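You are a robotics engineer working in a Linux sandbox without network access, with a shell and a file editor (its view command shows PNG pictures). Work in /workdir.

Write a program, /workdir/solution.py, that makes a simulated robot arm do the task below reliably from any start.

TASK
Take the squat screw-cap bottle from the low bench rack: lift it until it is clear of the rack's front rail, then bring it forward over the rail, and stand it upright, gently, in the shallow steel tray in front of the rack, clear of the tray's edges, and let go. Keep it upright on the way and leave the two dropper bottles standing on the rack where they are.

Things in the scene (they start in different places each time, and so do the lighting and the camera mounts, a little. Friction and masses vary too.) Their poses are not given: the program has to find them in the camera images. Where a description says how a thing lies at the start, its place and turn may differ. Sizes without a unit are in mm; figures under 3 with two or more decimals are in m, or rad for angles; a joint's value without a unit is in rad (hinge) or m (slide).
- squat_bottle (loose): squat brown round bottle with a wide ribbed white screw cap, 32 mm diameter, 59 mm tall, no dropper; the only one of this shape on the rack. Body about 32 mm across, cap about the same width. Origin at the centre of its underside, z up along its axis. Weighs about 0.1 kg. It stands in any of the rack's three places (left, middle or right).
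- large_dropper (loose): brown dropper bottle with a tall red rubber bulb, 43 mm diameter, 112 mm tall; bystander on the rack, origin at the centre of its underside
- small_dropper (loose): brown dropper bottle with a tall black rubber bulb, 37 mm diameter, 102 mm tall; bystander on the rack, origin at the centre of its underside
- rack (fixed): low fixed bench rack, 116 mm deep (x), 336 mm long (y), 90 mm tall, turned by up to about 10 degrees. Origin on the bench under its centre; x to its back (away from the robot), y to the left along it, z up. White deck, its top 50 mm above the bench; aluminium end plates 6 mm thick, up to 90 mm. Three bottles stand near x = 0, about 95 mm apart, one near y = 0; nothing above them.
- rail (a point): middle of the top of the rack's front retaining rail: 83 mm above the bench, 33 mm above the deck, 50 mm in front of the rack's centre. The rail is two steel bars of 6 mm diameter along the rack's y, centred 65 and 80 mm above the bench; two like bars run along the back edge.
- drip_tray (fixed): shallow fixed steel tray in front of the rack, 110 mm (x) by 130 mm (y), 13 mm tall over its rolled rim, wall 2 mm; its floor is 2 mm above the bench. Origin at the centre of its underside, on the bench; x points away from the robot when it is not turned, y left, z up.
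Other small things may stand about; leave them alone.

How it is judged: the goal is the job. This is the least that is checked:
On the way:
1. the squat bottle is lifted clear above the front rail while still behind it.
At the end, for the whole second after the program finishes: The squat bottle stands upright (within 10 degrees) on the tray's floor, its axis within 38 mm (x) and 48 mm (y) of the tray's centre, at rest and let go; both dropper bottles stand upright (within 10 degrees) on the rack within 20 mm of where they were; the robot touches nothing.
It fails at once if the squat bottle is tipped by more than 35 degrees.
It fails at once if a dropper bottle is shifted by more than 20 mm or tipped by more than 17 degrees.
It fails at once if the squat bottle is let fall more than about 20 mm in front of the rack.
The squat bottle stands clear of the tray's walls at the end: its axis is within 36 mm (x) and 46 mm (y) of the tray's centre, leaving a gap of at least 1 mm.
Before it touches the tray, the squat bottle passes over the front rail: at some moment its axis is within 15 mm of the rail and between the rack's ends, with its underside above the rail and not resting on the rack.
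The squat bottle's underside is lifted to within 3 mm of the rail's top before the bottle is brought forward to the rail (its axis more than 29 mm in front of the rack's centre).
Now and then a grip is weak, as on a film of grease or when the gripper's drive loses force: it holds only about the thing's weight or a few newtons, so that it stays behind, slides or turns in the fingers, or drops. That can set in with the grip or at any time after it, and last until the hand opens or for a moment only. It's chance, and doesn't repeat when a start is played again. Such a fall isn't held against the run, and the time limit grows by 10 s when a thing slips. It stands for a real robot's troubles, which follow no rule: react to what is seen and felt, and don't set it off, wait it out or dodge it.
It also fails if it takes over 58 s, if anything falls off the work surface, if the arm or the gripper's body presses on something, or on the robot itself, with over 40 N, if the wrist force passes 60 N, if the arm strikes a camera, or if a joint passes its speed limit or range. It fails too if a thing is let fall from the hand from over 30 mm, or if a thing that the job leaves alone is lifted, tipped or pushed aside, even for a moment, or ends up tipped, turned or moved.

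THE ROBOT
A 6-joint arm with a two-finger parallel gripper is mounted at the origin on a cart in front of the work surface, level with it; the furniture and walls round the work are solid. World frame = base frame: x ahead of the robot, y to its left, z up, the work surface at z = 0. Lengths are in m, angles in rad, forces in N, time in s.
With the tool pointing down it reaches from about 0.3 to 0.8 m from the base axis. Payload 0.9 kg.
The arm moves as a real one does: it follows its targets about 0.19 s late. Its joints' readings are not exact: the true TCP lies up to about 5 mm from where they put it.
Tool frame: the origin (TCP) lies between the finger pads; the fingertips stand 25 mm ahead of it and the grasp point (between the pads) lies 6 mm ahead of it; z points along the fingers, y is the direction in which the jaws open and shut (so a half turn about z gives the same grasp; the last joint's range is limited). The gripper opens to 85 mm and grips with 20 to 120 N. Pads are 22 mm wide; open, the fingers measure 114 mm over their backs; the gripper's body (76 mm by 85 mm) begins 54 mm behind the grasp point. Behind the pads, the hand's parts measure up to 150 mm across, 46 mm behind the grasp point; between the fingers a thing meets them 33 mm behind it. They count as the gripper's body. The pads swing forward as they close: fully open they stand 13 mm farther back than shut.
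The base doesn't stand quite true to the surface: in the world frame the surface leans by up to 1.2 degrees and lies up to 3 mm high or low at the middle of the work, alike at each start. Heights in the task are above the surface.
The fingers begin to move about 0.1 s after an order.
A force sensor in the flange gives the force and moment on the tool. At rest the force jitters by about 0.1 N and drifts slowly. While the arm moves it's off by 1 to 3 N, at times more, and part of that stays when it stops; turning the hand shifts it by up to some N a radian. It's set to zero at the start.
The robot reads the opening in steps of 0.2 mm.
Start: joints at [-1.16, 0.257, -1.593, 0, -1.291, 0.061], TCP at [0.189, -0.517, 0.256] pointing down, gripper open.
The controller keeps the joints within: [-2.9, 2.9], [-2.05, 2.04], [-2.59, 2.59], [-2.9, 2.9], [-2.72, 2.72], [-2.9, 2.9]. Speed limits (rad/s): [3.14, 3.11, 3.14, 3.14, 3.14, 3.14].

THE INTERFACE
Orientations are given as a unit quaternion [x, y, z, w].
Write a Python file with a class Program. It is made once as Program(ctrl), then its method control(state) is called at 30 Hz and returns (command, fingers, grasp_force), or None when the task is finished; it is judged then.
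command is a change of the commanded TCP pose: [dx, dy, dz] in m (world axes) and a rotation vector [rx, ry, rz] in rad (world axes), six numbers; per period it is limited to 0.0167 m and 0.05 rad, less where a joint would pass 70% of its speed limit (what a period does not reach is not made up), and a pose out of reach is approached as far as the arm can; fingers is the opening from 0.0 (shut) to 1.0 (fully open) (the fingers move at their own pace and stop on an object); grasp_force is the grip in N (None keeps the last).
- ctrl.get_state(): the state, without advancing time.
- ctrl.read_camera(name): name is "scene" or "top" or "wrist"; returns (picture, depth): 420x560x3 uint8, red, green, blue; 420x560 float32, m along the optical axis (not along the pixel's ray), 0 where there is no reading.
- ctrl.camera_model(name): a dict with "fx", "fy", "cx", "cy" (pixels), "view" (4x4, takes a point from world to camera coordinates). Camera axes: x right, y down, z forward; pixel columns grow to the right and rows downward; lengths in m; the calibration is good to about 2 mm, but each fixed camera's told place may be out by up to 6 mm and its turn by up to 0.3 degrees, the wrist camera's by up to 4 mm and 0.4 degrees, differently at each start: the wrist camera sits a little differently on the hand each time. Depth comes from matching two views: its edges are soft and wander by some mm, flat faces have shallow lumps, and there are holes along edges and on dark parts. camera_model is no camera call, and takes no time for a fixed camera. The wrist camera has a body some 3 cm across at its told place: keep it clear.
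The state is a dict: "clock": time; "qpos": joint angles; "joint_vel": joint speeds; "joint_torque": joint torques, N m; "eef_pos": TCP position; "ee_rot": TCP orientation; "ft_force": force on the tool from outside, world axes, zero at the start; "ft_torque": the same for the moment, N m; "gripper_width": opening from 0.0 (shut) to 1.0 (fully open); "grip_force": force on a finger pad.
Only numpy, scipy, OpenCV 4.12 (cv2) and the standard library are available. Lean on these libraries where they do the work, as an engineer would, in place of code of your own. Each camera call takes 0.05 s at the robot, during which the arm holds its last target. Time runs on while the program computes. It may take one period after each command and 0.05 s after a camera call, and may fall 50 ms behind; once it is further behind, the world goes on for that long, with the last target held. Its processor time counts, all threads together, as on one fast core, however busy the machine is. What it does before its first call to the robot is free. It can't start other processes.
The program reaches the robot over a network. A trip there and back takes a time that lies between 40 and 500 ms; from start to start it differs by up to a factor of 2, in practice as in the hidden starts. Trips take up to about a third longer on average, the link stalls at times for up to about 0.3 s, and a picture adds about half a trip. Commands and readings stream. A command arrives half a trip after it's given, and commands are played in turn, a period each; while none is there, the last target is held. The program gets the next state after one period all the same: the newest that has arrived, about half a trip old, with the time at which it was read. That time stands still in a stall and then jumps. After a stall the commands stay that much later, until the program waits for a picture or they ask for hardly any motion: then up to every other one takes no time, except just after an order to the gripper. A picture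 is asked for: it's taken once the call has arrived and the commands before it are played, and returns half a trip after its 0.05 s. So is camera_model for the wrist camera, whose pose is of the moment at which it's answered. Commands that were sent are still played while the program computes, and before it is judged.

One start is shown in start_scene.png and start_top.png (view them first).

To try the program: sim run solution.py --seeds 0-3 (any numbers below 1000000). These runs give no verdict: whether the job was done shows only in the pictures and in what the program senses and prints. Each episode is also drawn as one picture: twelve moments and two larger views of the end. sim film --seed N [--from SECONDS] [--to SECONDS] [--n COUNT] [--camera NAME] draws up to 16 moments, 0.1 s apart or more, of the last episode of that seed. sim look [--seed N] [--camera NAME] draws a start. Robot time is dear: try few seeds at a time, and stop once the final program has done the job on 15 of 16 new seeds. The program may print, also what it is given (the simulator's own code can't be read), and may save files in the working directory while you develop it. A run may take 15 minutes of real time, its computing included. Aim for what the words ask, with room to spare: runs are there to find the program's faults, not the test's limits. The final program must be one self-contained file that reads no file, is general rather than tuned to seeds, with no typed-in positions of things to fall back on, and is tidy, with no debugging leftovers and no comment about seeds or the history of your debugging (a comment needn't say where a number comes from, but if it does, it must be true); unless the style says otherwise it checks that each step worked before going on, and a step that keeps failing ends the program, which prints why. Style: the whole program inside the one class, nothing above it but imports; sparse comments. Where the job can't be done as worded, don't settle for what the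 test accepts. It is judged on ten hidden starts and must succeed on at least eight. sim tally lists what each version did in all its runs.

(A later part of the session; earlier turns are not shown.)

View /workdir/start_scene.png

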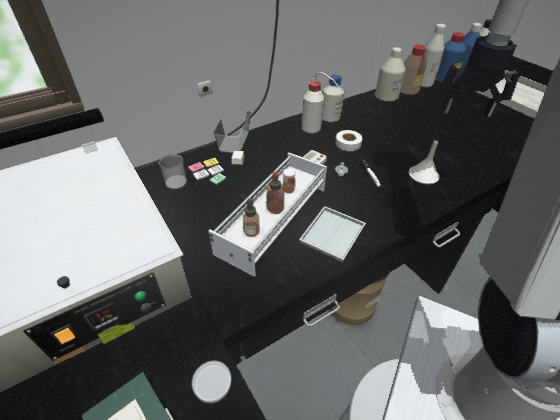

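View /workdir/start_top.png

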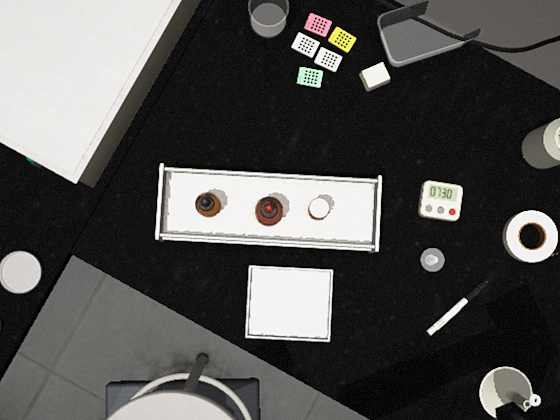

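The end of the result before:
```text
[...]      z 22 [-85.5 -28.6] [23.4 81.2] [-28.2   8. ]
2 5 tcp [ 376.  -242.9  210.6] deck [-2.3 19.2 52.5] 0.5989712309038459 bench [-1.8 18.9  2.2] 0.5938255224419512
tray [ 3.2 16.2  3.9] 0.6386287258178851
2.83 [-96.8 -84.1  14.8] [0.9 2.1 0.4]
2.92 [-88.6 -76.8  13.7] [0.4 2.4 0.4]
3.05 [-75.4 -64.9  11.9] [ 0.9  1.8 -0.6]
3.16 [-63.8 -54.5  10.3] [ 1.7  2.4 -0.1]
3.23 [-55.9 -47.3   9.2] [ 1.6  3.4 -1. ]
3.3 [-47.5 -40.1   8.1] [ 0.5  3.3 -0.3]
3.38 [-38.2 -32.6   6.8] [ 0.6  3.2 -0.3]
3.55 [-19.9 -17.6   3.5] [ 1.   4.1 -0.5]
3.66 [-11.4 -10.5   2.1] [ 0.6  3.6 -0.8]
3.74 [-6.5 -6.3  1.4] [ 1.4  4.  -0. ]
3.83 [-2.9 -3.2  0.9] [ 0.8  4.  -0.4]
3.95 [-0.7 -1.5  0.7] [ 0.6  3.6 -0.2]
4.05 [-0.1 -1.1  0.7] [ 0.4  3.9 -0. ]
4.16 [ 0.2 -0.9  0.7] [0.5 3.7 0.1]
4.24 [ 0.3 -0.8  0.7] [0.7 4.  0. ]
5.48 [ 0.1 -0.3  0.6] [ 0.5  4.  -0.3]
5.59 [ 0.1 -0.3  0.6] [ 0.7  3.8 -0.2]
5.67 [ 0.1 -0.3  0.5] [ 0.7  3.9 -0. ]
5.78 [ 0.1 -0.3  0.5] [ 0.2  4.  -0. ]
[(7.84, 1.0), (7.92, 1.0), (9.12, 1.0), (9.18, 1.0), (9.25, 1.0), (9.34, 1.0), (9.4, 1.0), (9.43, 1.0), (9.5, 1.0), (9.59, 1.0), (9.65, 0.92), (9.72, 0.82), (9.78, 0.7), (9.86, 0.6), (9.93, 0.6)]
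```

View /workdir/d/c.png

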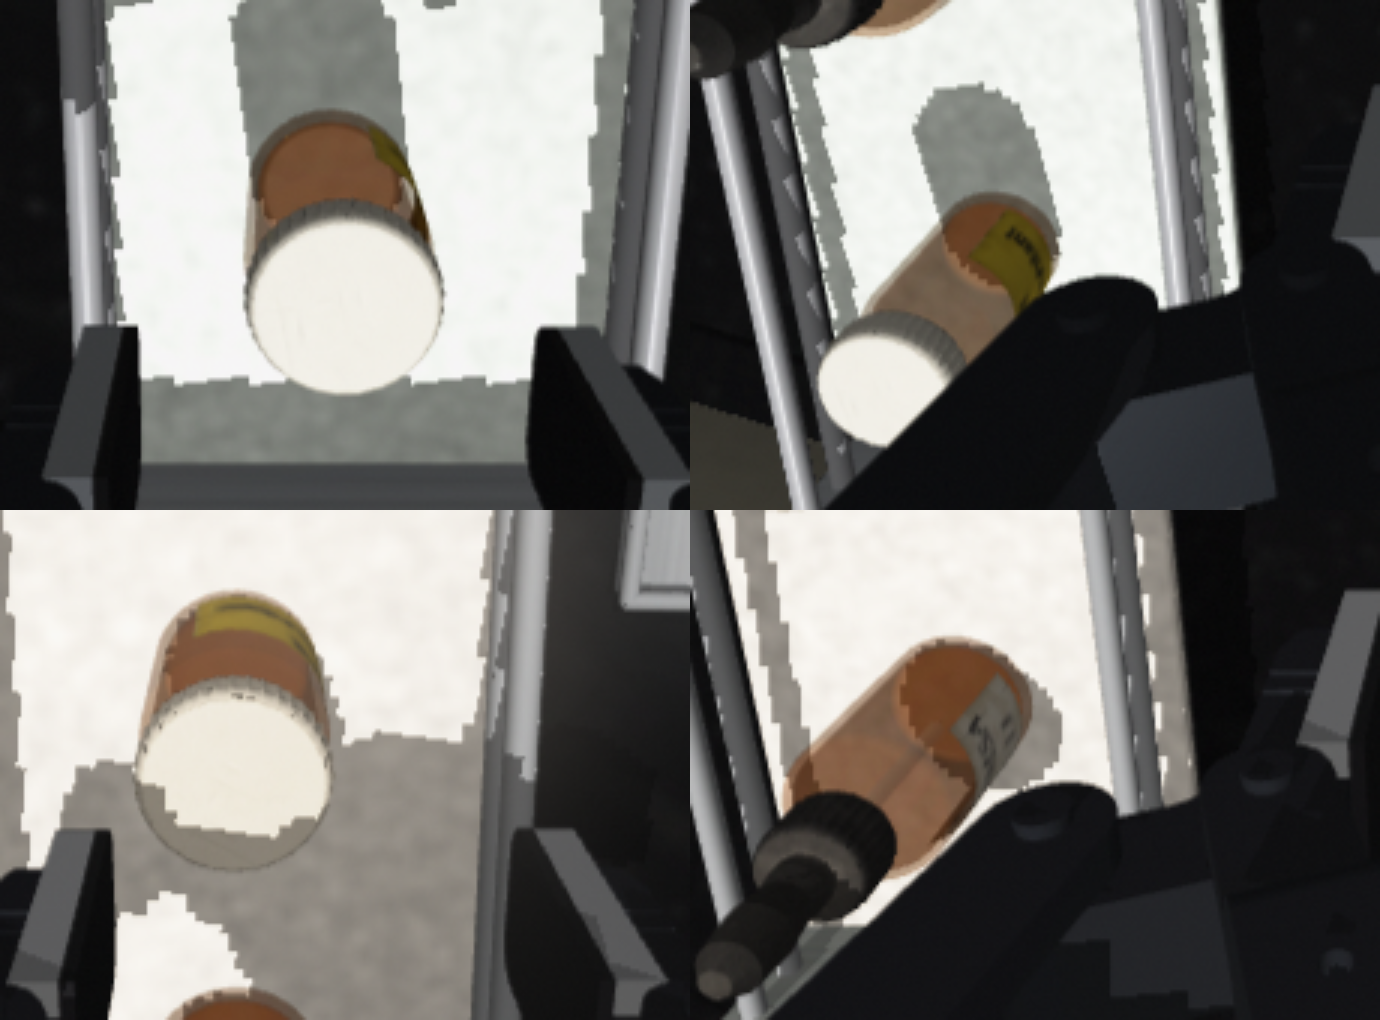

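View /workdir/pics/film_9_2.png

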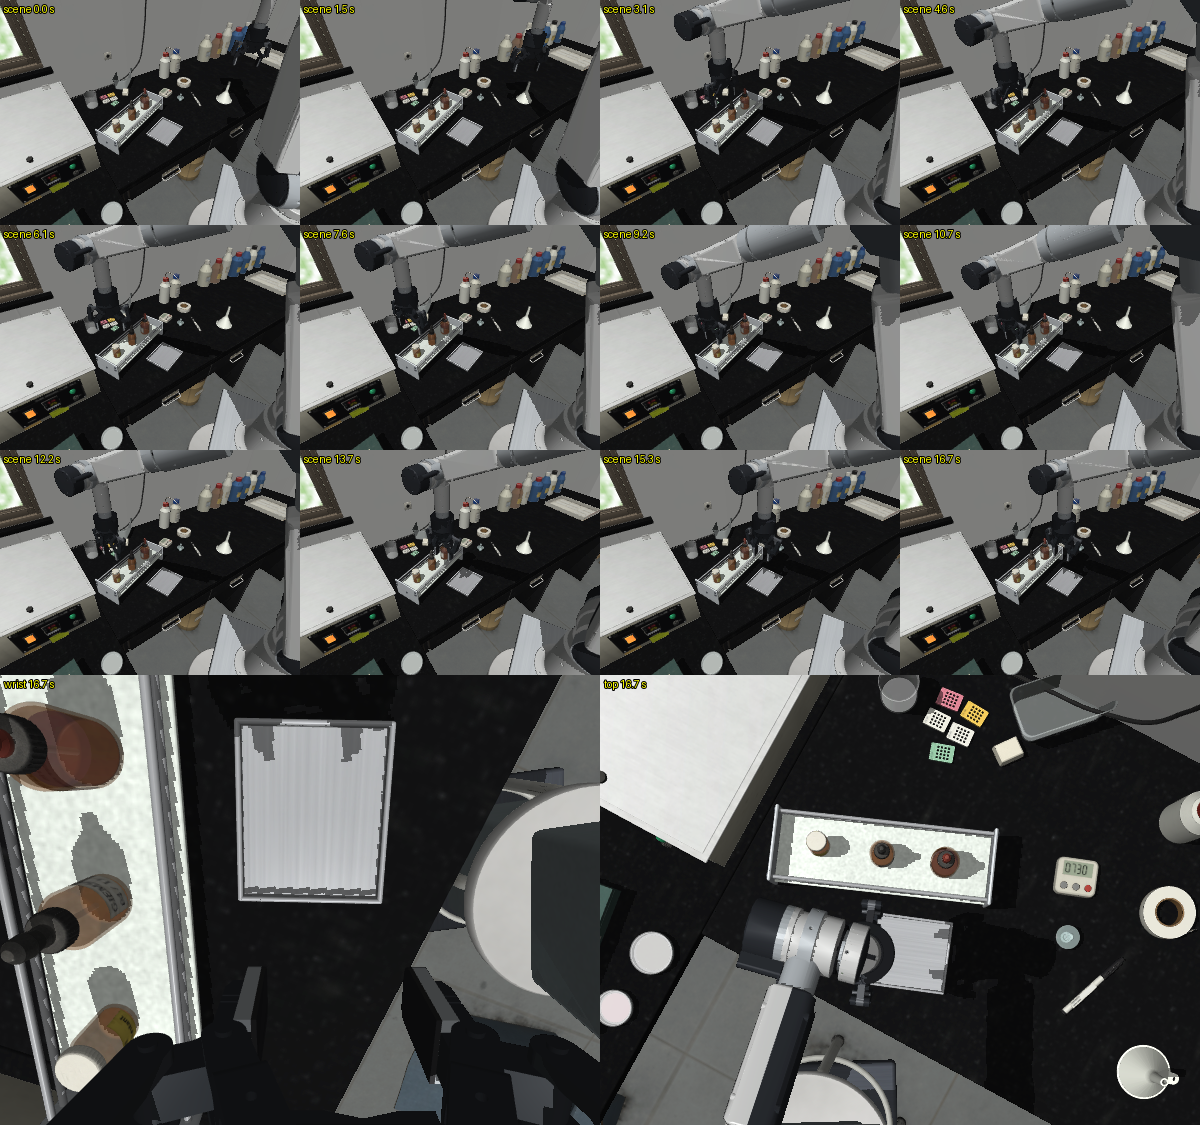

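```bash
cd /workdir; cat > solution.py <<'E'
from types import SimpleNamespace

import cv2
import numpy as np
from scipy import ndimage
from scipy.spatial.transform import Rotation


class Program:
    """Moves the squat bottle from the rack, over the front rail, into the tray."""

    RATE = 30
    STROKE = 0.085
    BOTTLE_HEIGHT, BOTTLE_WIDTH = 0.059, 0.032
    RACK_SIZE, TRAY_SIZE = (0.116, 0.336), (0.110, 0.130)
    RAIL_X, PITCH = 0.050, 0.095
    # Heights above the bench.
    DECK, RAIL_TOP, PLATE_TOP, DROPPER_TOP = 0.050, 0.083, 0.090, 0.162
    TRAY_FLOOR, TRAY_RIM = 0.002, 0.013
    HOVER = 0.215

    CLEARANCE = 0.018
    OPENING = 0.046
    GRIP = 40.0
    BRIGHT = 65
    ATTEMPTS = 4

    class Setback(Exception):
        """A step failed, and another attempt may put it right."""

    class Failure(Exception):
        """The job cannot go on."""

    def __init__(self, ctrl):
        self.ctrl = ctrl
        self.state = ctrl.get_state()
        self.pos = np.array(self.state["eef_pos"], float)
        self.rot = Rotation.from_quat(self.state["ee_rot"])
        self.opening = self.STROKE
        self.bench = np.zeros(3)
        self.models = {name: ctrl.camera_model(name) for name in ("top", "wrist")}
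        self.mount = np.linalg.inv(self.models["wrist"]["view"] @ self.tool_pose())
        self.steps = self.run()

    def control(self, state):
        self.state = state
        try:
            return next(self.steps), self.opening / self.STROKE, self.GRIP
        except StopIteration:
            return None
        except (self.Setback, self.Failure) as reason:
            print(f"Stopped: {reason}")
            return None

    # The job

    def run(self):
        self.survey()
        cap = yield from self.inspect()
        for _ in range(self.ATTEMPTS):
            try:
                yield from self.grasp(cap)
                held = yield from self.lift(cap)
                yield from self.deliver(held)
            except self.Setback as reason:
                print(f"Setback at {self.state['clock']:.1f} s: {reason}")
                yield from self.recover(cap)
            yield from self.withdraw()
            cap = yield from self.search([self.pos[:2], self.tray, cap[:2]])
            if self.in_tray(cap):
                print("Done: the bottle stands in the tray")
                return
        raise self.Failure(f"the bottle is not in the tray after {self.ATTEMPTS} attempts")

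    def survey(self):
        """Rough places of rack, tray and bottles, from overhead."""
        for _ in range(3):
            view = self.look("top")
            rack = self.find_rectangle(view, view.height > 0.025, self.RAIL_TOP, self.RACK_SIZE)
            tray = self.find_tray(view)
            if rack is None or tray is None:
                continue
            self.rack, self.rack_axes = rack
            self.tray, self.tray_axes = tray
            x, y = np.moveaxis(self.to_rack(view.points), -1, 0)
            tall = (view.height > self.RAIL_TOP) & (abs(x) < 0.03)
            tops = [tall & (abs(y - k * self.PITCH) < 0.035) for k in (-1, 0, 1)]
            if min(top.sum() for top in tops) > 30:
                tops.sort(key=lambda top: -np.median(view.white[top]))
                self.bottles = np.array([np.median(view.points[top][:, :2], 0) for top in tops])
                normal = np.r_[-self.bench[:2], 1]
                self.up = normal / np.linalg.norm(normal)
                return
        raise self.Failure("cannot make out the rack, its three bottles and the tray")

    def inspect(self):
        """Measures tray, cap and rails from close by; returns the top of the cap."""
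        along, across = self.pointing_down(0), self.pointing_down(-np.pi / 2)
        yield from self.move(self.above(self.tray, self.HOVER), along, speed=0.3)
        tray = self.find_tray(self.look()) or self.find_tray(self.look())
        if tray is None:
            raise self.Failure("the wrist camera does not see the tray")
        self.bottles += tray[0] - self.tray
        self.rack = self.rack + tray[0] - self.tray

        # Two looks a quarter turn apart reveal how far the camera sits off its told place.
        caps = []
        for rot in (along, across):
            yield from self.move(self.above(self.bottles[0], self.HOVER), rot)
            for _ in range(3):
                view = self.look()
                cap = self.find_cap(view)
                if cap is not None:
                    break
            else:
                raise self.Failure("the wrist camera does not see the squat bottle's cap")
            caps.append(cap)
        turn = (along.as_matrix() - across.as_matrix())[:2, :2]
        error = np.r_[np.linalg.solve(turn, (caps[0] - caps[1])[:2]), 0]
        if np.linalg.norm(error) > 0.012:
            raise self.Failure("the two looks at the cap disagree")
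        self.mount[:3, 3] -= error
        self.tray, self.tray_axes = tray[0] - along.apply(error)[:2], tray[1]

        x, y = self.to_rack(view.points[abs(view.height - self.RAIL_TOP) < 0.004] - across.apply(error)).T
        rails = [x[(abs(x - side * self.RAIL_X) < 0.015) & (abs(y) < 0.15)] for side in (-1, 1)]
        if min(map(len, rails)) < 50:
            raise self.Failure("the wrist camera does not see the rails")
        self.rack = self.rack + self.rack_axes[0] * np.mean([np.median(rail) for rail in rails])
        return caps[1] - across.apply(error)

    def grasp(self, cap):
        pos, rot = self.plan_grasp(cap)
        self.opening = self.OPENING
        yield from self.move(self.raised(pos, self.HOVER), rot)
        yield from self.set_fingers(self.OPENING)
        yield from self.move(pos, speed=0.1, guard=10)
        self.opening = 0.0
        yield from self.wait(lambda: self.firm() or self.width() < 0.02, 2.0)
        yield from self.pause(0.2)
        if not (self.holding() and self.firm()):
            raise self.Setback("no firm grip on the bottle")

    def lift(self, cap):
        """Lifts a little, then clear of the rail (or the tray's rim), checking the hold each time."""
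        start = self.pos
        support = self.height(cap) - self.BOTTLE_HEIGHT
        obstacle = self.RAIL_TOP if self.on_rack(cap) else self.TRAY_RIM
        expected = self.rot.inv().apply(cap - start)
        for rise in (0.010, obstacle + self.CLEARANCE - support):
            yield from self.move(start + rise * self.up, speed=0.08, guard=12, loaded=True)
            held = self.find_held(self.look())
            if held is None:
                raise self.Setback("the bottle did not come with the hand")
            if held.cap[2] - expected[2] > 0.003 or held.tilt > np.radians(8) or not self.firm():
                raise self.Setback("the bottle is slipping")
        return held

    def deliver(self, held):
        """Forward over the rail, round to the middle of the tray, and down."""
        goal = self.raised(self.hand_over(held, self.tray, 0), self.height(self.pos))
        forward = np.r_[self.rack_axes[0], 0]
        corner = self.pos + forward * ((goal - self.pos) @ forward)
        yield from self.move(goal, via=corner, speed=0.18, guard=12, loaded=True)
        # Looking again from here leaves room for the bottle to have slid the length of the pads.
        lower = self.hand_over(held, self.tray, self.TRAY_FLOOR + 0.035)
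        if lower[2] < self.pos[2]:
            yield from self.move(lower, speed=0.12, guard=12, loaded=True)
        yield from self.set_down(self.tray, self.TRAY_FLOOR)

    def set_down(self, place, support):
        held = self.find_held(self.look())
        if held is None:
            raise self.Setback("the bottle is no longer in the hand")
        rot = self.rot
        if held.tilt > np.radians(5):
            rot = Rotation.align_vectors(self.up, rot.apply(held.axis))[0] * rot
        gap = 0.003
        yield from self.move(self.hand_over(held, place, support + gap, rot), rot,
                             speed=0.05, guard=7, loaded=True)

        free = yield from self.mean_force()
        start = self.pos

        def touching():
            return (self.state["ft_force"] - free) @ self.up > 2.0

        while not touching():
            if not self.holding() or (start - self.pos) @ self.up > gap + 0.005:
                raise self.Setback("no touch-down felt")
            yield self.step_to(self.pos - self.up * 0.003 / self.RATE, self.rot)
        # The commands run ahead of the arm: go back to where the touch was felt.
        yield self.step_to(np.r_[self.pos[:2], self.state["eef_pos"][2] - self.droop], self.rot)
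        yield from self.pause(0.2)

    def recover(self, cap):
        """If the bottle is still in the hand, stands it where it came from or, once past the rail, in the tray."""
        for _ in range(2):
            yield from self.settle()
            held = self.find_held(self.look())
            if held is None:
                return
            foot = self.pos + self.rot.apply(held.foot)
            try:
                if np.linalg.norm(foot[:2] - cap[:2]) < 0.02:
                    yield from self.set_down(cap[:2], self.height(cap) - self.BOTTLE_HEIGHT)
                elif np.linalg.norm(foot[:2] - self.tray) < 0.02:
                    yield from self.set_down(self.tray, self.TRAY_FLOOR)
                else:
                    rise = max(self.RAIL_TOP + self.CLEARANCE - self.height(foot), 0)
                    yield from self.move(self.pos + rise * self.up, speed=0.08, loaded=True)
                    yield from self.deliver(held)
                return
            except self.Setback as reason:
                print(f"Setback at {self.state['clock']:.1f} s: {reason}")
        yield from self.settle()
        held = self.find_held(self.look())
        if held is not None:
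            foot = self.pos + self.rot.apply(held.foot)
            if self.height(foot) > (self.DECK if self.on_rack(foot) else self.TRAY_FLOOR) + 0.003:
                raise self.Failure("cannot set the bottle down")

    def withdraw(self):
        yield from self.set_fingers(self.OPENING)
        yield from self.move(self.raised(self.pos, self.HOVER), speed=0.15)

    def search(self, places):
        """Top of the cap of the standing bottle, seen from straight above it."""
        for place in places:
            for _ in range(2):
                yield from self.move(self.above(place, self.HOVER))
                cap = self.find_cap(self.look())
                if cap is None:
                    break
                if np.linalg.norm(cap[:2] - place) < 0.03:
                    return cap
                place = cap[:2]
        raise self.Failure("the bottle is not standing anywhere in sight; it may have fallen over")

    def plan_grasp(self, cap):
        """The deepest grasp that leaves room round the hand, with the jaws across the rack if possible."""
        x, y = np.linspace(-0.058, 0.058, 25), np.linspace(-0.168, 0.168, 85)
        edges = [(side * self.RAIL_X, v, self.RAIL_TOP, 0.003) for side in (-1, 1) for v in y]
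        edges += [(u, side * 0.165, self.PLATE_TOP, 0.003) for side in (-1, 1) for u in x]
        edges += [(*self.to_rack(b), self.DROPPER_TOP, 0.022) for b in self.bottles[1:]]
        edges = np.array(edges)
        tops = np.array([self.above(self.rack + e[:2] @ self.rack_axes, e[2]) for e in edges])
        half = self.OPENING / 2
        # Fingers, links, body, camera: middle and half size in tool x and y, and lowest tool z.
        parts = [((0, 0), (0.011, half + 0.0145), 0.027), ((0, 0), (0.020, half + 0.033), -0.008),
                 ((0, 0), (0.040, 0.075), -0.030), (self.mount[:2, 3], (0.025, 0.025), self.mount[2, 3] + 0.025)]
        for turn in (0, 15, -15, 30, 45, 60, 75, 90, 105, 120, 135, 150):
            rot = self.pointing_down(np.radians(turn - 90))
            for depth in (0.010, 0.0, -0.005):
                pos = cap - depth * self.up
                local = rot.inv().apply(tops - pos)
                room = np.inf
                for middle, size, lowest in parts:
                    aside = np.linalg.norm(np.maximum(abs(local[:, :2] - middle) - size, 0), axis=1)
                    room = min(room, np.maximum(aside - edges[:, 3], local[:, 2] - lowest).min())
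                if room > 0.003:
                    return pos, rot
        raise self.Failure("there is no room for the hand round the bottle")

    # Seeing

    def look(self, camera="wrist"):
        """Takes a picture with the arm at rest, and refits the bench plane to it."""
        picture, depth = self.ctrl.read_camera(camera)
        self.state = self.ctrl.get_state()
        model = self.models[camera]
        pose = self.tool_pose() @ self.mount if camera == "wrist" else np.linalg.inv(model["view"])
        v, u = np.indices(depth.shape)
        rays = np.dstack([(u - model["cx"]) / model["fx"], (v - model["cy"]) / model["fy"], np.ones(u.shape)])
        rays = rays @ pose[:3, :3].T
        points = pose[:3, 3] + rays * np.where(depth > 0, depth, np.nan)[..., None]
        white = cv2.medianBlur(picture.min(axis=2), 3)
        bench = points[(abs(self.height(points)) < 0.025) & (white < self.BRIGHT)][::10]
        if len(bench) > 300:
            self.bench = self.fit_plane(bench, np.ones(len(bench), bool))[0]
        return SimpleNamespace(eye=pose[:3, 3], rays=rays, points=points, white=white, height=self.height(points))

    @staticmethod
    def fit_plane(points, inliers, tolerance=None):
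        """Robust fit of z = ax + by + c; returns (a, b, c) and the inliers."""
        design = np.c_[points[:, :2], np.ones(len(points))]
        for _ in range(6):
            plane = np.linalg.lstsq(design[inliers], points[inliers, 2], rcond=None)[0]
            miss = abs(points[:, 2] - design @ plane)
            inliers = miss <= (tolerance or 3 * np.median(miss))
        return plane, inliers

    @staticmethod
    def regions(mask, least):
        count, labels, stats, _ = cv2.connectedComponentsWithStats(mask.astype(np.uint8))
        return [labels == i for i in range(1, count) if stats[i, cv2.CC_STAT_AREA] >= least]

    def find_rectangle(self, view, level, top, size):
        """Middle and axes (away from the robot, left) of a bright rectangle whose outline is at height top."""
        bright = (view.white > self.BRIGHT) & (level | np.isnan(view.height))
        for region in self.regions(ndimage.binary_opening(bright, iterations=2), 2500):
            rays = view.rays[region]
            reach = (top - self.height(view.eye)) / (rays @ np.r_[-self.bench[:2], 1])
            outline = (view.eye + rays * reach[:, None])[:, :2].astype(np.float32)
            middle, sides, angle = cv2.minAreaRect(outline * 1000)
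            if np.allclose(np.sort(sides) / 1000, size, atol=0.02):
                yaw = np.radians((angle + 45) % 90 - 45)
                return np.array(middle) / 1000, np.array([[np.cos(yaw), np.sin(yaw)], [-np.sin(yaw), np.cos(yaw)]])
        return None

    def find_tray(self, view):
        return self.find_rectangle(view, abs(view.height) < 0.025, self.TRAY_RIM, self.TRAY_SIZE)

    def find_cap(self, view):
        """Middle of a level white disc, one bottle's height above the deck, the tray or the bench."""
        for support in (self.DECK, self.TRAY_FLOOR / 2):
            band = (abs(view.height - support - self.BOTTLE_HEIGHT) < 0.004) & (view.white > self.BRIGHT)
            for region in self.regions(ndimage.binary_opening(band), 300):
                points = view.points[region]
                sides = cv2.minAreaRect(points[:, :2].astype(np.float32) * 1000)[1]
                if np.allclose(np.array(sides) / 1000, self.BOTTLE_WIDTH - 0.002, atol=0.006):
                    return np.r_[points[:, :2].mean(axis=0), np.median(points[:, 2])]
        return None

    def find_held(self, view):
        """Cap, axis and foot of the bottle between the pads, in the tool frame."""
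        if not self.holding():
            return None
        pose = self.tool_pose()
        local = (view.points[view.white > self.BRIGHT] - pose[:3, 3]) @ pose[:3, :3]
        local = local[(abs(local) < (0.03, 0.011, 0.03)).all(axis=1)]
        if len(local) < 500:
            return None
        plane, flat = self.fit_plane(local, local[:, 2] <= np.median(local[:, 2]), 0.001)
        cap = local[flat].mean(axis=0) * (1, 0, 1)
        axis = np.array([plane[0], 0, -1]) / np.hypot(plane[0], 1)
        tilt = np.arccos(min(self.rot.apply(axis) @ self.up, 1))
        return SimpleNamespace(cap=cap, axis=axis, tilt=tilt, foot=cap - self.BOTTLE_HEIGHT * axis)

    # Geometry

    def tool_pose(self):
        pose = np.eye(4)
        pose[:3, :3] = Rotation.from_quat(self.state["ee_rot"]).as_matrix()
        pose[:3, 3] = self.state["eef_pos"]
        return pose

    def height(self, points):
        return points[..., 2] - points[..., :2] @ self.bench[:2] - self.bench[2]

    def above(self, place, height):
        return np.r_[place, place @ self.bench[:2] + self.bench[2] + height]

    def raised(self, point, height):
        return point + self.up * (height - self.height(point))

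    def to_rack(self, points):
        return (points[..., :2] - self.rack) @ self.rack_axes.T

    def on_rack(self, point):
        return self.to_rack(point)[0] > -self.RAIL_X

    def in_tray(self, cap):
        room = (np.array(self.TRAY_SIZE) - self.BOTTLE_WIDTH) / 2 - 0.012
        return (abs(self.tray_axes @ (cap[:2] - self.tray)) < room).all()

    def pointing_down(self, turn):
        """Square to the bench, with the tool's x turned from the rack's x."""
        x = np.r_[np.array([np.cos(turn), np.sin(turn)]) @ self.rack_axes, 0]
        return Rotation.align_vectors([-self.up, x], [[0, 0, 1], [1, 0, 0]], weights=[np.inf, 1])[0]

    def hand_over(self, held, place, height, rot=None):
        """Where the TCP must be for the bottle's foot to be at this place and height."""
        return self.above(place, height) - (self.rot if rot is None else rot).apply(held.foot)

    # Moving and feeling

    def width(self):
        return self.state["gripper_width"] * self.STROKE

    def holding(self):
        return self.opening == 0 and abs(self.width() - self.BOTTLE_WIDTH) < 0.006

    def firm(self):
        return self.state["grip_force"] > 0.4 * self.GRIP

    def step_to(self, pos, rot):
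        command = np.r_[pos - self.pos, (rot * self.rot.inv()).as_rotvec()]
        self.pos, self.rot = pos, rot
        return command

    def pause(self, seconds):
        for _ in range(round(seconds * self.RATE)):
            yield np.zeros(6)

    def wait(self, condition, seconds):
        for _ in range(round(seconds * self.RATE)):
            if condition():
                return True
            yield np.zeros(6)
        return False

    def mean_force(self):
        forces = []
        for command in self.pause(0.15):
            yield command
            forces.append(self.state["ft_force"])
        return np.mean(forces, axis=0)

    def set_fingers(self, opening):
        self.opening = opening
        if not (yield from self.wait(lambda: abs(self.width() - opening) < 0.002, 3.0)):
            raise self.Failure("the fingers do not reach their opening")

    def at_rest(self):
        return (np.linalg.norm(self.state["eef_pos"] - self.pos) < 0.002
                and abs(np.asarray(self.state["joint_vel"])).max() < 0.012)

    def settle(self):
        yield from self.wait(self.at_rest, 2.0)

    def move(self, pos, rot=None, via=None, speed=0.22, guard=None, loaded=False):
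        """Smooth move, curved towards via; backs off if the force changes by more than guard."""
        start, start_rot = self.pos, self.rot
        via = (start + pos) / 2 if via is None else via
        turn = np.zeros(3) if rot is None else (rot * start_rot.inv()).as_rotvec()
        length = np.linalg.norm(via - start) + np.linalg.norm(pos - via)
        seconds = max(1.5 * length / speed, np.sqrt(6 * length / 0.6), 1.5 * np.linalg.norm(turn) / 1.3)
        count = int(seconds * self.RATE) + 1
        free = np.array(self.state["ft_force"])
        for i in range(1, count + 3 * self.RATE):
            t = min(i / count, 1)
            s = t * t * (3 - 2 * t)
            point = (1 - s) ** 2 * start + 2 * s * (1 - s) * via + s * s * pos
            yield self.step_to(point, Rotation.from_rotvec(s * turn) * start_rot)
            if loaded and not self.holding():
                raise self.Setback("the bottle has left the fingers")
            if guard and np.linalg.norm(self.state["ft_force"] - free) > guard:
                yield from self.back_off(start)
                raise self.Setback("unexpected contact")
            if t == 1 and self.at_rest():
                self.droop = self.state["eef_pos"][2] - self.pos[2]
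                return
        raise self.Failure("the arm does not reach its target")

    def back_off(self, origin):
        touch = np.array(self.state["eef_pos"])
        back = origin - touch
        goal = touch + back * min(1, 0.004 / max(np.linalg.norm(back), 1e-6))
        for point in np.linspace(self.pos, goal, int(np.linalg.norm(goal - self.pos) / 0.008) + 2)[1:]:
            yield self.step_to(point, self.rot)
E
cat > hook.py <<'E'

import pickle as _pk, os as _os
_Base = Program
class Program(_Base):
    def __init__(s, c):
        s.log=[]; s.shots=[]; s.tag=''
        super().__init__(c)
    def control(s, st):
        r=super().control(st)
        g=s.steps; n=[]
        while g is not None and getattr(g,'gi_frame',None): n.append(g.gi_code.co_name); g=g.gi_yieldfrom
        s.log.append((st,s.pos.copy(),'/'.join(n[1:])))
        if r is None:
            seg={}
            for st_,p,n in s.log:
                if s.__dict__.get('_gf0') is None and 'lift' in n: s._gf0=1
            gf=[x[0]['grip_force'] for x in s.log if ('lift' in x[2] or 'deliver' in x[2])]
            name='d/r%04d.pkl'%(abs(s.models['top']['view'][0,3]*1e7)%10000)
            print(name,'grip min/max',np.round([min(gf),max(gf)],1) if gf else None)
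            _pk.dump((s.log,s.shots),open(name,'wb'))
        return r
    def look(s,camera='wrist'):
        v=super().look(camera); s.shots.append((s.state['clock'],v.white,v.height.astype('f2'))); return v
    def find_held(s,v):
        h=super().find_held(v)
        print('  %.1f held'%s.state['clock'],None if h is None else (np.round(h.cap*1e3,1),'tilt %.1f'%np.degrees(h.tilt),'foot h %.1f'%(1e3*s.height(s.state['eef_pos']+s.rot.apply(h.foot)))),'w %.1f gf %.0f'%(s.width()*1e3,s.state['grip_force'])); return h
    def find_cap(s,v):
        c=super().find_cap(v)
        if c is None or s.state['clock']>13: print('  %.1f cap'%s.state['clock'],None if c is None else ('tray',np.round(s.tray_axes@(c[:2]-s.tray)*1e3,1),'h %.1f'%(s.height(c)*1e3)))
        return c
    def plan_grasp(s,cap):
        p,r=super().plan_grasp(cap)
        print('  %.1f plan: in rack'%s.state['clock'],np.round(s.to_rack(cap)*1e3,1),'tray',np.round(s.to_rack(s.tray)*1e3),'depth %.0f'%((cap-p)[2]*1e3),'x',np.round(s.rack_axes@r.apply([1,0,0])[:2],2),'mount',np.round(s.mount[:2,3]*1e3,1)); return p,r
E
cat solution.py hook.py > dev.py; sim run dev.py --seeds 0-3
```

```text
seed 0: ran (60.68 s, 0.33 s of it while the program computed)
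  peaks (forces smoothed over 0.04 s; joint_speed as a share of its limit): {'wrist_N': 11.75, 'joint_speed': 0.39}
  printed:
      9.8 plan: in rack [ 0.2 94.1] tray [-145.  -59.] depth 10 x [-0. -1.] mount [ 75.7 -13.1]
    Setback at 14.4 s: unexpected contact
      15.7 held (array([-0. ,  0. , -9.2]), 'tilt 0.8', 'foot h 49.6') w 29.5 gf 40
      16.2 held (array([-0.1,  0. , -9.2]), 'tilt 0.8', 'foot h 49.6') w 29.5 gf 40
      22.7 cap ('tray', array([134.2, 162. ]), 'h 108.5')
      22.7 plan: in rack [-0.4 94.5] tray [-145.  -59.] depth 10 x [-0. -1.] mount [ 75.7 -13.1]
    Setback at 26.9 s: unexpected contact
      28.3 held (array([ 0.3,  0. , -9.1]), 'tilt 0.5', 'foot h 49.6') w 29.5 gf 40
      29.1 held (array([ 0.3,  0. , -9.2]), 'tilt 0.7', 'foot h 49.6') w 29.5 gf 40
      35.4 cap ('tray', array([133.8, 162.1]), 'h 108.4')
      35.4 plan: in rack [-0.8 94.7] tray [-145.  -59.] depth 10 x [-0. -1.] mount [ 75.7 -13.1]
    Setback at 39.4 s: unexpected contact
      40.7 held (array([ 0.1,  0. , -9.1]), 'tilt 0.7', 'foot h 49.6') w 29.5 gf 40
      41.2 held (array([-0. ,  0. , -9.1]), 'tilt 0.7', 'foot h 49.6') w 29.5 gf 40
      47.4 cap ('tray', array([133.3, 162.3]), 'h 108.3')
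      47.4 plan: in rack [-1.3 94.9] tray [-145.  -59.] depth 10 x [-0. -1.] mount [ 75.7 -13.1]
    Setback at 51.4 s: unexpected contact
      52.8 held (array([-0.4,  0. , -9.3]), 'tilt 0.9', 'foot h 49.6') w 30.6 gf 8
      53.3 held (array([-0.3,  0. , -9.6]), 'tilt 0.6', 'foot h 49.6') w 30.6 gf 8
      59.2 cap ('tray', array([133.5, 162.7]), 'h 108.4')
    Stopped: the bottle is not in the tray after 4 attempts
    d/r6269.pkl grip min/max [38.9 39.5]
seed 1: stopped at 58.00 s: out of time (58.0 s, 0.05 s of it while the program computed)
  peaks (forces smoothed over 0.04 s; joint_speed as a share of its limit): {'wrist_N': 13.2, 'joint_speed': 0.39}
  printed:
      10.4 plan: in rack [-0.2  0.9] tray [-149.  -65.] depth 10 x [ 0. -1.] mount [75.4 -9.8]
    Setback at 15.4 s: unexpected contact
      17.1 held (array([ 0.3, -0. , -9.4]), 'tilt 0.9', 'foot h 49.9') w 29.1 gf 40
      17.7 held (array([ 0.2, -0. , -9.4]), 'tilt 0.7', 'foot h 49.9') w 29.1 gf 40
    Setback at 18.9 s: unexpected contact
      20.8 held (array([ 0.2, -0. , -9.5]), 'tilt 1.1', 'foot h 49.9') w 29.1 gf 40
      21.5 held (array([ 0.3,  0. , -9.5]), 'tilt 1.0', 'foot h 49.9') w 29.1 gf 40
      28.5 cap ('tray', array([147.4,  69.2]), 'h 108.9')
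      28.5 plan: in rack [0.3 0.5] tray [-149.  -65.] depth 10 x [ 0. -1.] mount [75.4 -9.8]
    Setback at 32.8 s: unexpected contact
      34.4 held (array([ 0.4, -0. , -9.5]), 'tilt 1.0', 'foot h 49.9') w 29.1 gf 40
      35.1 held (array([ 0.4, -0. , -9.5]), 'tilt 0.8', 'foot h 49.9') w 29.1 gf 40
      42.0 cap ('tray', array([147.5,  68.9]), 'h 108.8')
      42.0 plan: in rack [0.3 0.2] tray [-149.  -65.] depth 10 x [ 0. -1.] mount [75.4 -9.8]
    Setback at 46.3 s: unexpected contact
      47.8 held (array([ 0.2, -0. , -9.5]), 'tilt 0.9', 'foot h 49.9') w 29.1 gf 40
      48.5 held (array([ 0.2, -0. , -9.5]), 'tilt 0.9', 'foot h 49.9') w 29.1 gf 40
    Setback at 49.5 s: unexpected contact
      50.2 held (array([ 0.3,  0. , -9.5]), 'tilt 0.8', 'foot h 52.2') w 29.1 gf 39
      50.9 held (array([ 0.3, -0. , -9.4]), 'tilt 0.9', 'foot h 50.1') w 29.1 gf 40
      57.4 cap ('tray', array([147.5,  68.8]), 'h 108.8')
      57.4 plan: in rack [0.3 0.1] tray [-149.  -65.] depth 10 x [ 0. -1.] mount [75.4 -9.8]
seed 2: ran (39.82 s, 0.05 s of it while the program computed)
  peaks (forces smoothed over 0.04 s; joint_speed as a share of its limit): {'wrist_N': 15.55, 'joint_speed': 0.39}
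  printed:
      8.9 plan: in rack [ 6.5 99.7] tray [-143.  -49.] depth -5 x [-0. -1.] mount [ 76.7 -13.6]
    Setback at 13.1 s: unexpected contact
      14.3 held (array([-0.1, -0. ,  5.8]), 'tilt 0.2', 'foot h 49.6') w 28.2 gf 39
      14.7 held (array([ 0. , -0. ,  5.7]), 'tilt 0.1', 'foot h 49.6') w 28.2 gf 40
      20.5 cap ('tray', array([146.8, 150.9]), 'h 108.5')
      20.5 plan: in rack [ 6.8 99.2] tray [-143.  -49.] depth -5 x [-0. -1.] mount [ 76.7 -13.6]
      24.8 held (array([ 0.1, -0. ,  5.9]), 'tilt 0.3', 'foot h 58.9') w 28.0 gf 39
      26.6 held (array([ 0.2, -0. ,  5.9]), 'tilt 0.2', 'foot h 100.5') w 28.0 gf 39
      31.6 held (array([ 0. , -0. ,  5.8]), 'tilt 0.3', 'foot h 38.9') w 28.0 gf 39
      38.3 cap ('tray', array([-0.2, -0.2]), 'h 60.3')
    Done: the bottle stands in the tray
    d/r3739.pkl grip min/max [38.6 40.3]
seed 3: ran (56.13 s, 0.07 s of it while the program computed)
  peaks (forces smoothed over 0.04 s; joint_speed as a share of its limit): {'wrist_N': 11.96, 'joint_speed': 0.39}
  printed:
      8.9 plan: in rack [  0.1 -89.7] tray [-144.  -20.] depth 10 x [-0. -1.] mount [ 73.5 -12.3]
    Setback at 13.2 s: unexpected contact
      14.4 held (array([ 0.1,  0. , -9.4]), 'tilt 0.1', 'foot h 49.7') w 29.5 gf 40
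      14.8 held (array([ 0. ,  0. , -9.4]), 'tilt 0.2', 'foot h 49.7') w 29.5 gf 40
      20.7 cap ('tray', array([148.1, -59.8]), 'h 108.5')
      20.7 plan: in rack [ -0.6 -90.2] tray [-144.  -20.] depth 10 x [-0. -1.] mount [ 73.5 -12.3]
    Setback at 24.4 s: unexpected contact
      25.6 held (array([ 0.1,  0. , -9.3]), 'tilt 0.1', 'foot h 49.7') w 29.5 gf 40
      26.0 held (array([ 0.2,  0. , -9.3]), 'tilt 0.1', 'foot h 49.7') w 29.5 gf 40
      31.9 cap ('tray', array([147.5, -60.6]), 'h 108.6')
      31.9 plan: in rack [ -1.2 -91. ] tray [-144.  -20.] depth 10 x [-0. -1.] mount [ 73.5 -12.3]
    Setback at 35.8 s: unexpected contact
      37.0 held (array([ 0. ,  0. , -9.2]), 'tilt 0.2', 'foot h 49.8') w 29.5 gf 40
      37.4 held (array([-0. ,  0. , -9.2]), 'tilt 0.0', 'foot h 49.7') w 29.5 gf 40
      43.2 cap ('tray', array([147. , -61.5]), 'h 108.6')
      43.2 plan: in rack [ -1.7 -91.9] tray [-144.  -20.] depth 10 x [-0. -1.] mount [ 73.5 -12.3]
    Setback at 47.0 s: unexpected contact
      48.2 held (array([ 0.1,  0. , -9.2]), 'tilt 0.0', 'foot h 49.7') w 29.5 gf 40
      48.6 held (array([ 0.1,  0. , -9.2]), 'tilt 0.2', 'foot h 49.7') w 29.5 gf 40
      54.6 cap ('tray', array([146.4, -62.3]), 'h 108.6')
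    Stopped: the bottle is not in the tray after 4 attempts
    d/r0856.pkl grip min/max [38.9 39.6]
seed 0 drawn, picture: /workdir/pics/film_13_0.png
seed 1 drawn, picture: /workdir/pics/film_13_1.png
seed 2 drawn, picture: /workdir/pics/film_13_2.png
seed 3 drawn, picture: /workdir/pics/film_13_3.png
4 run
```

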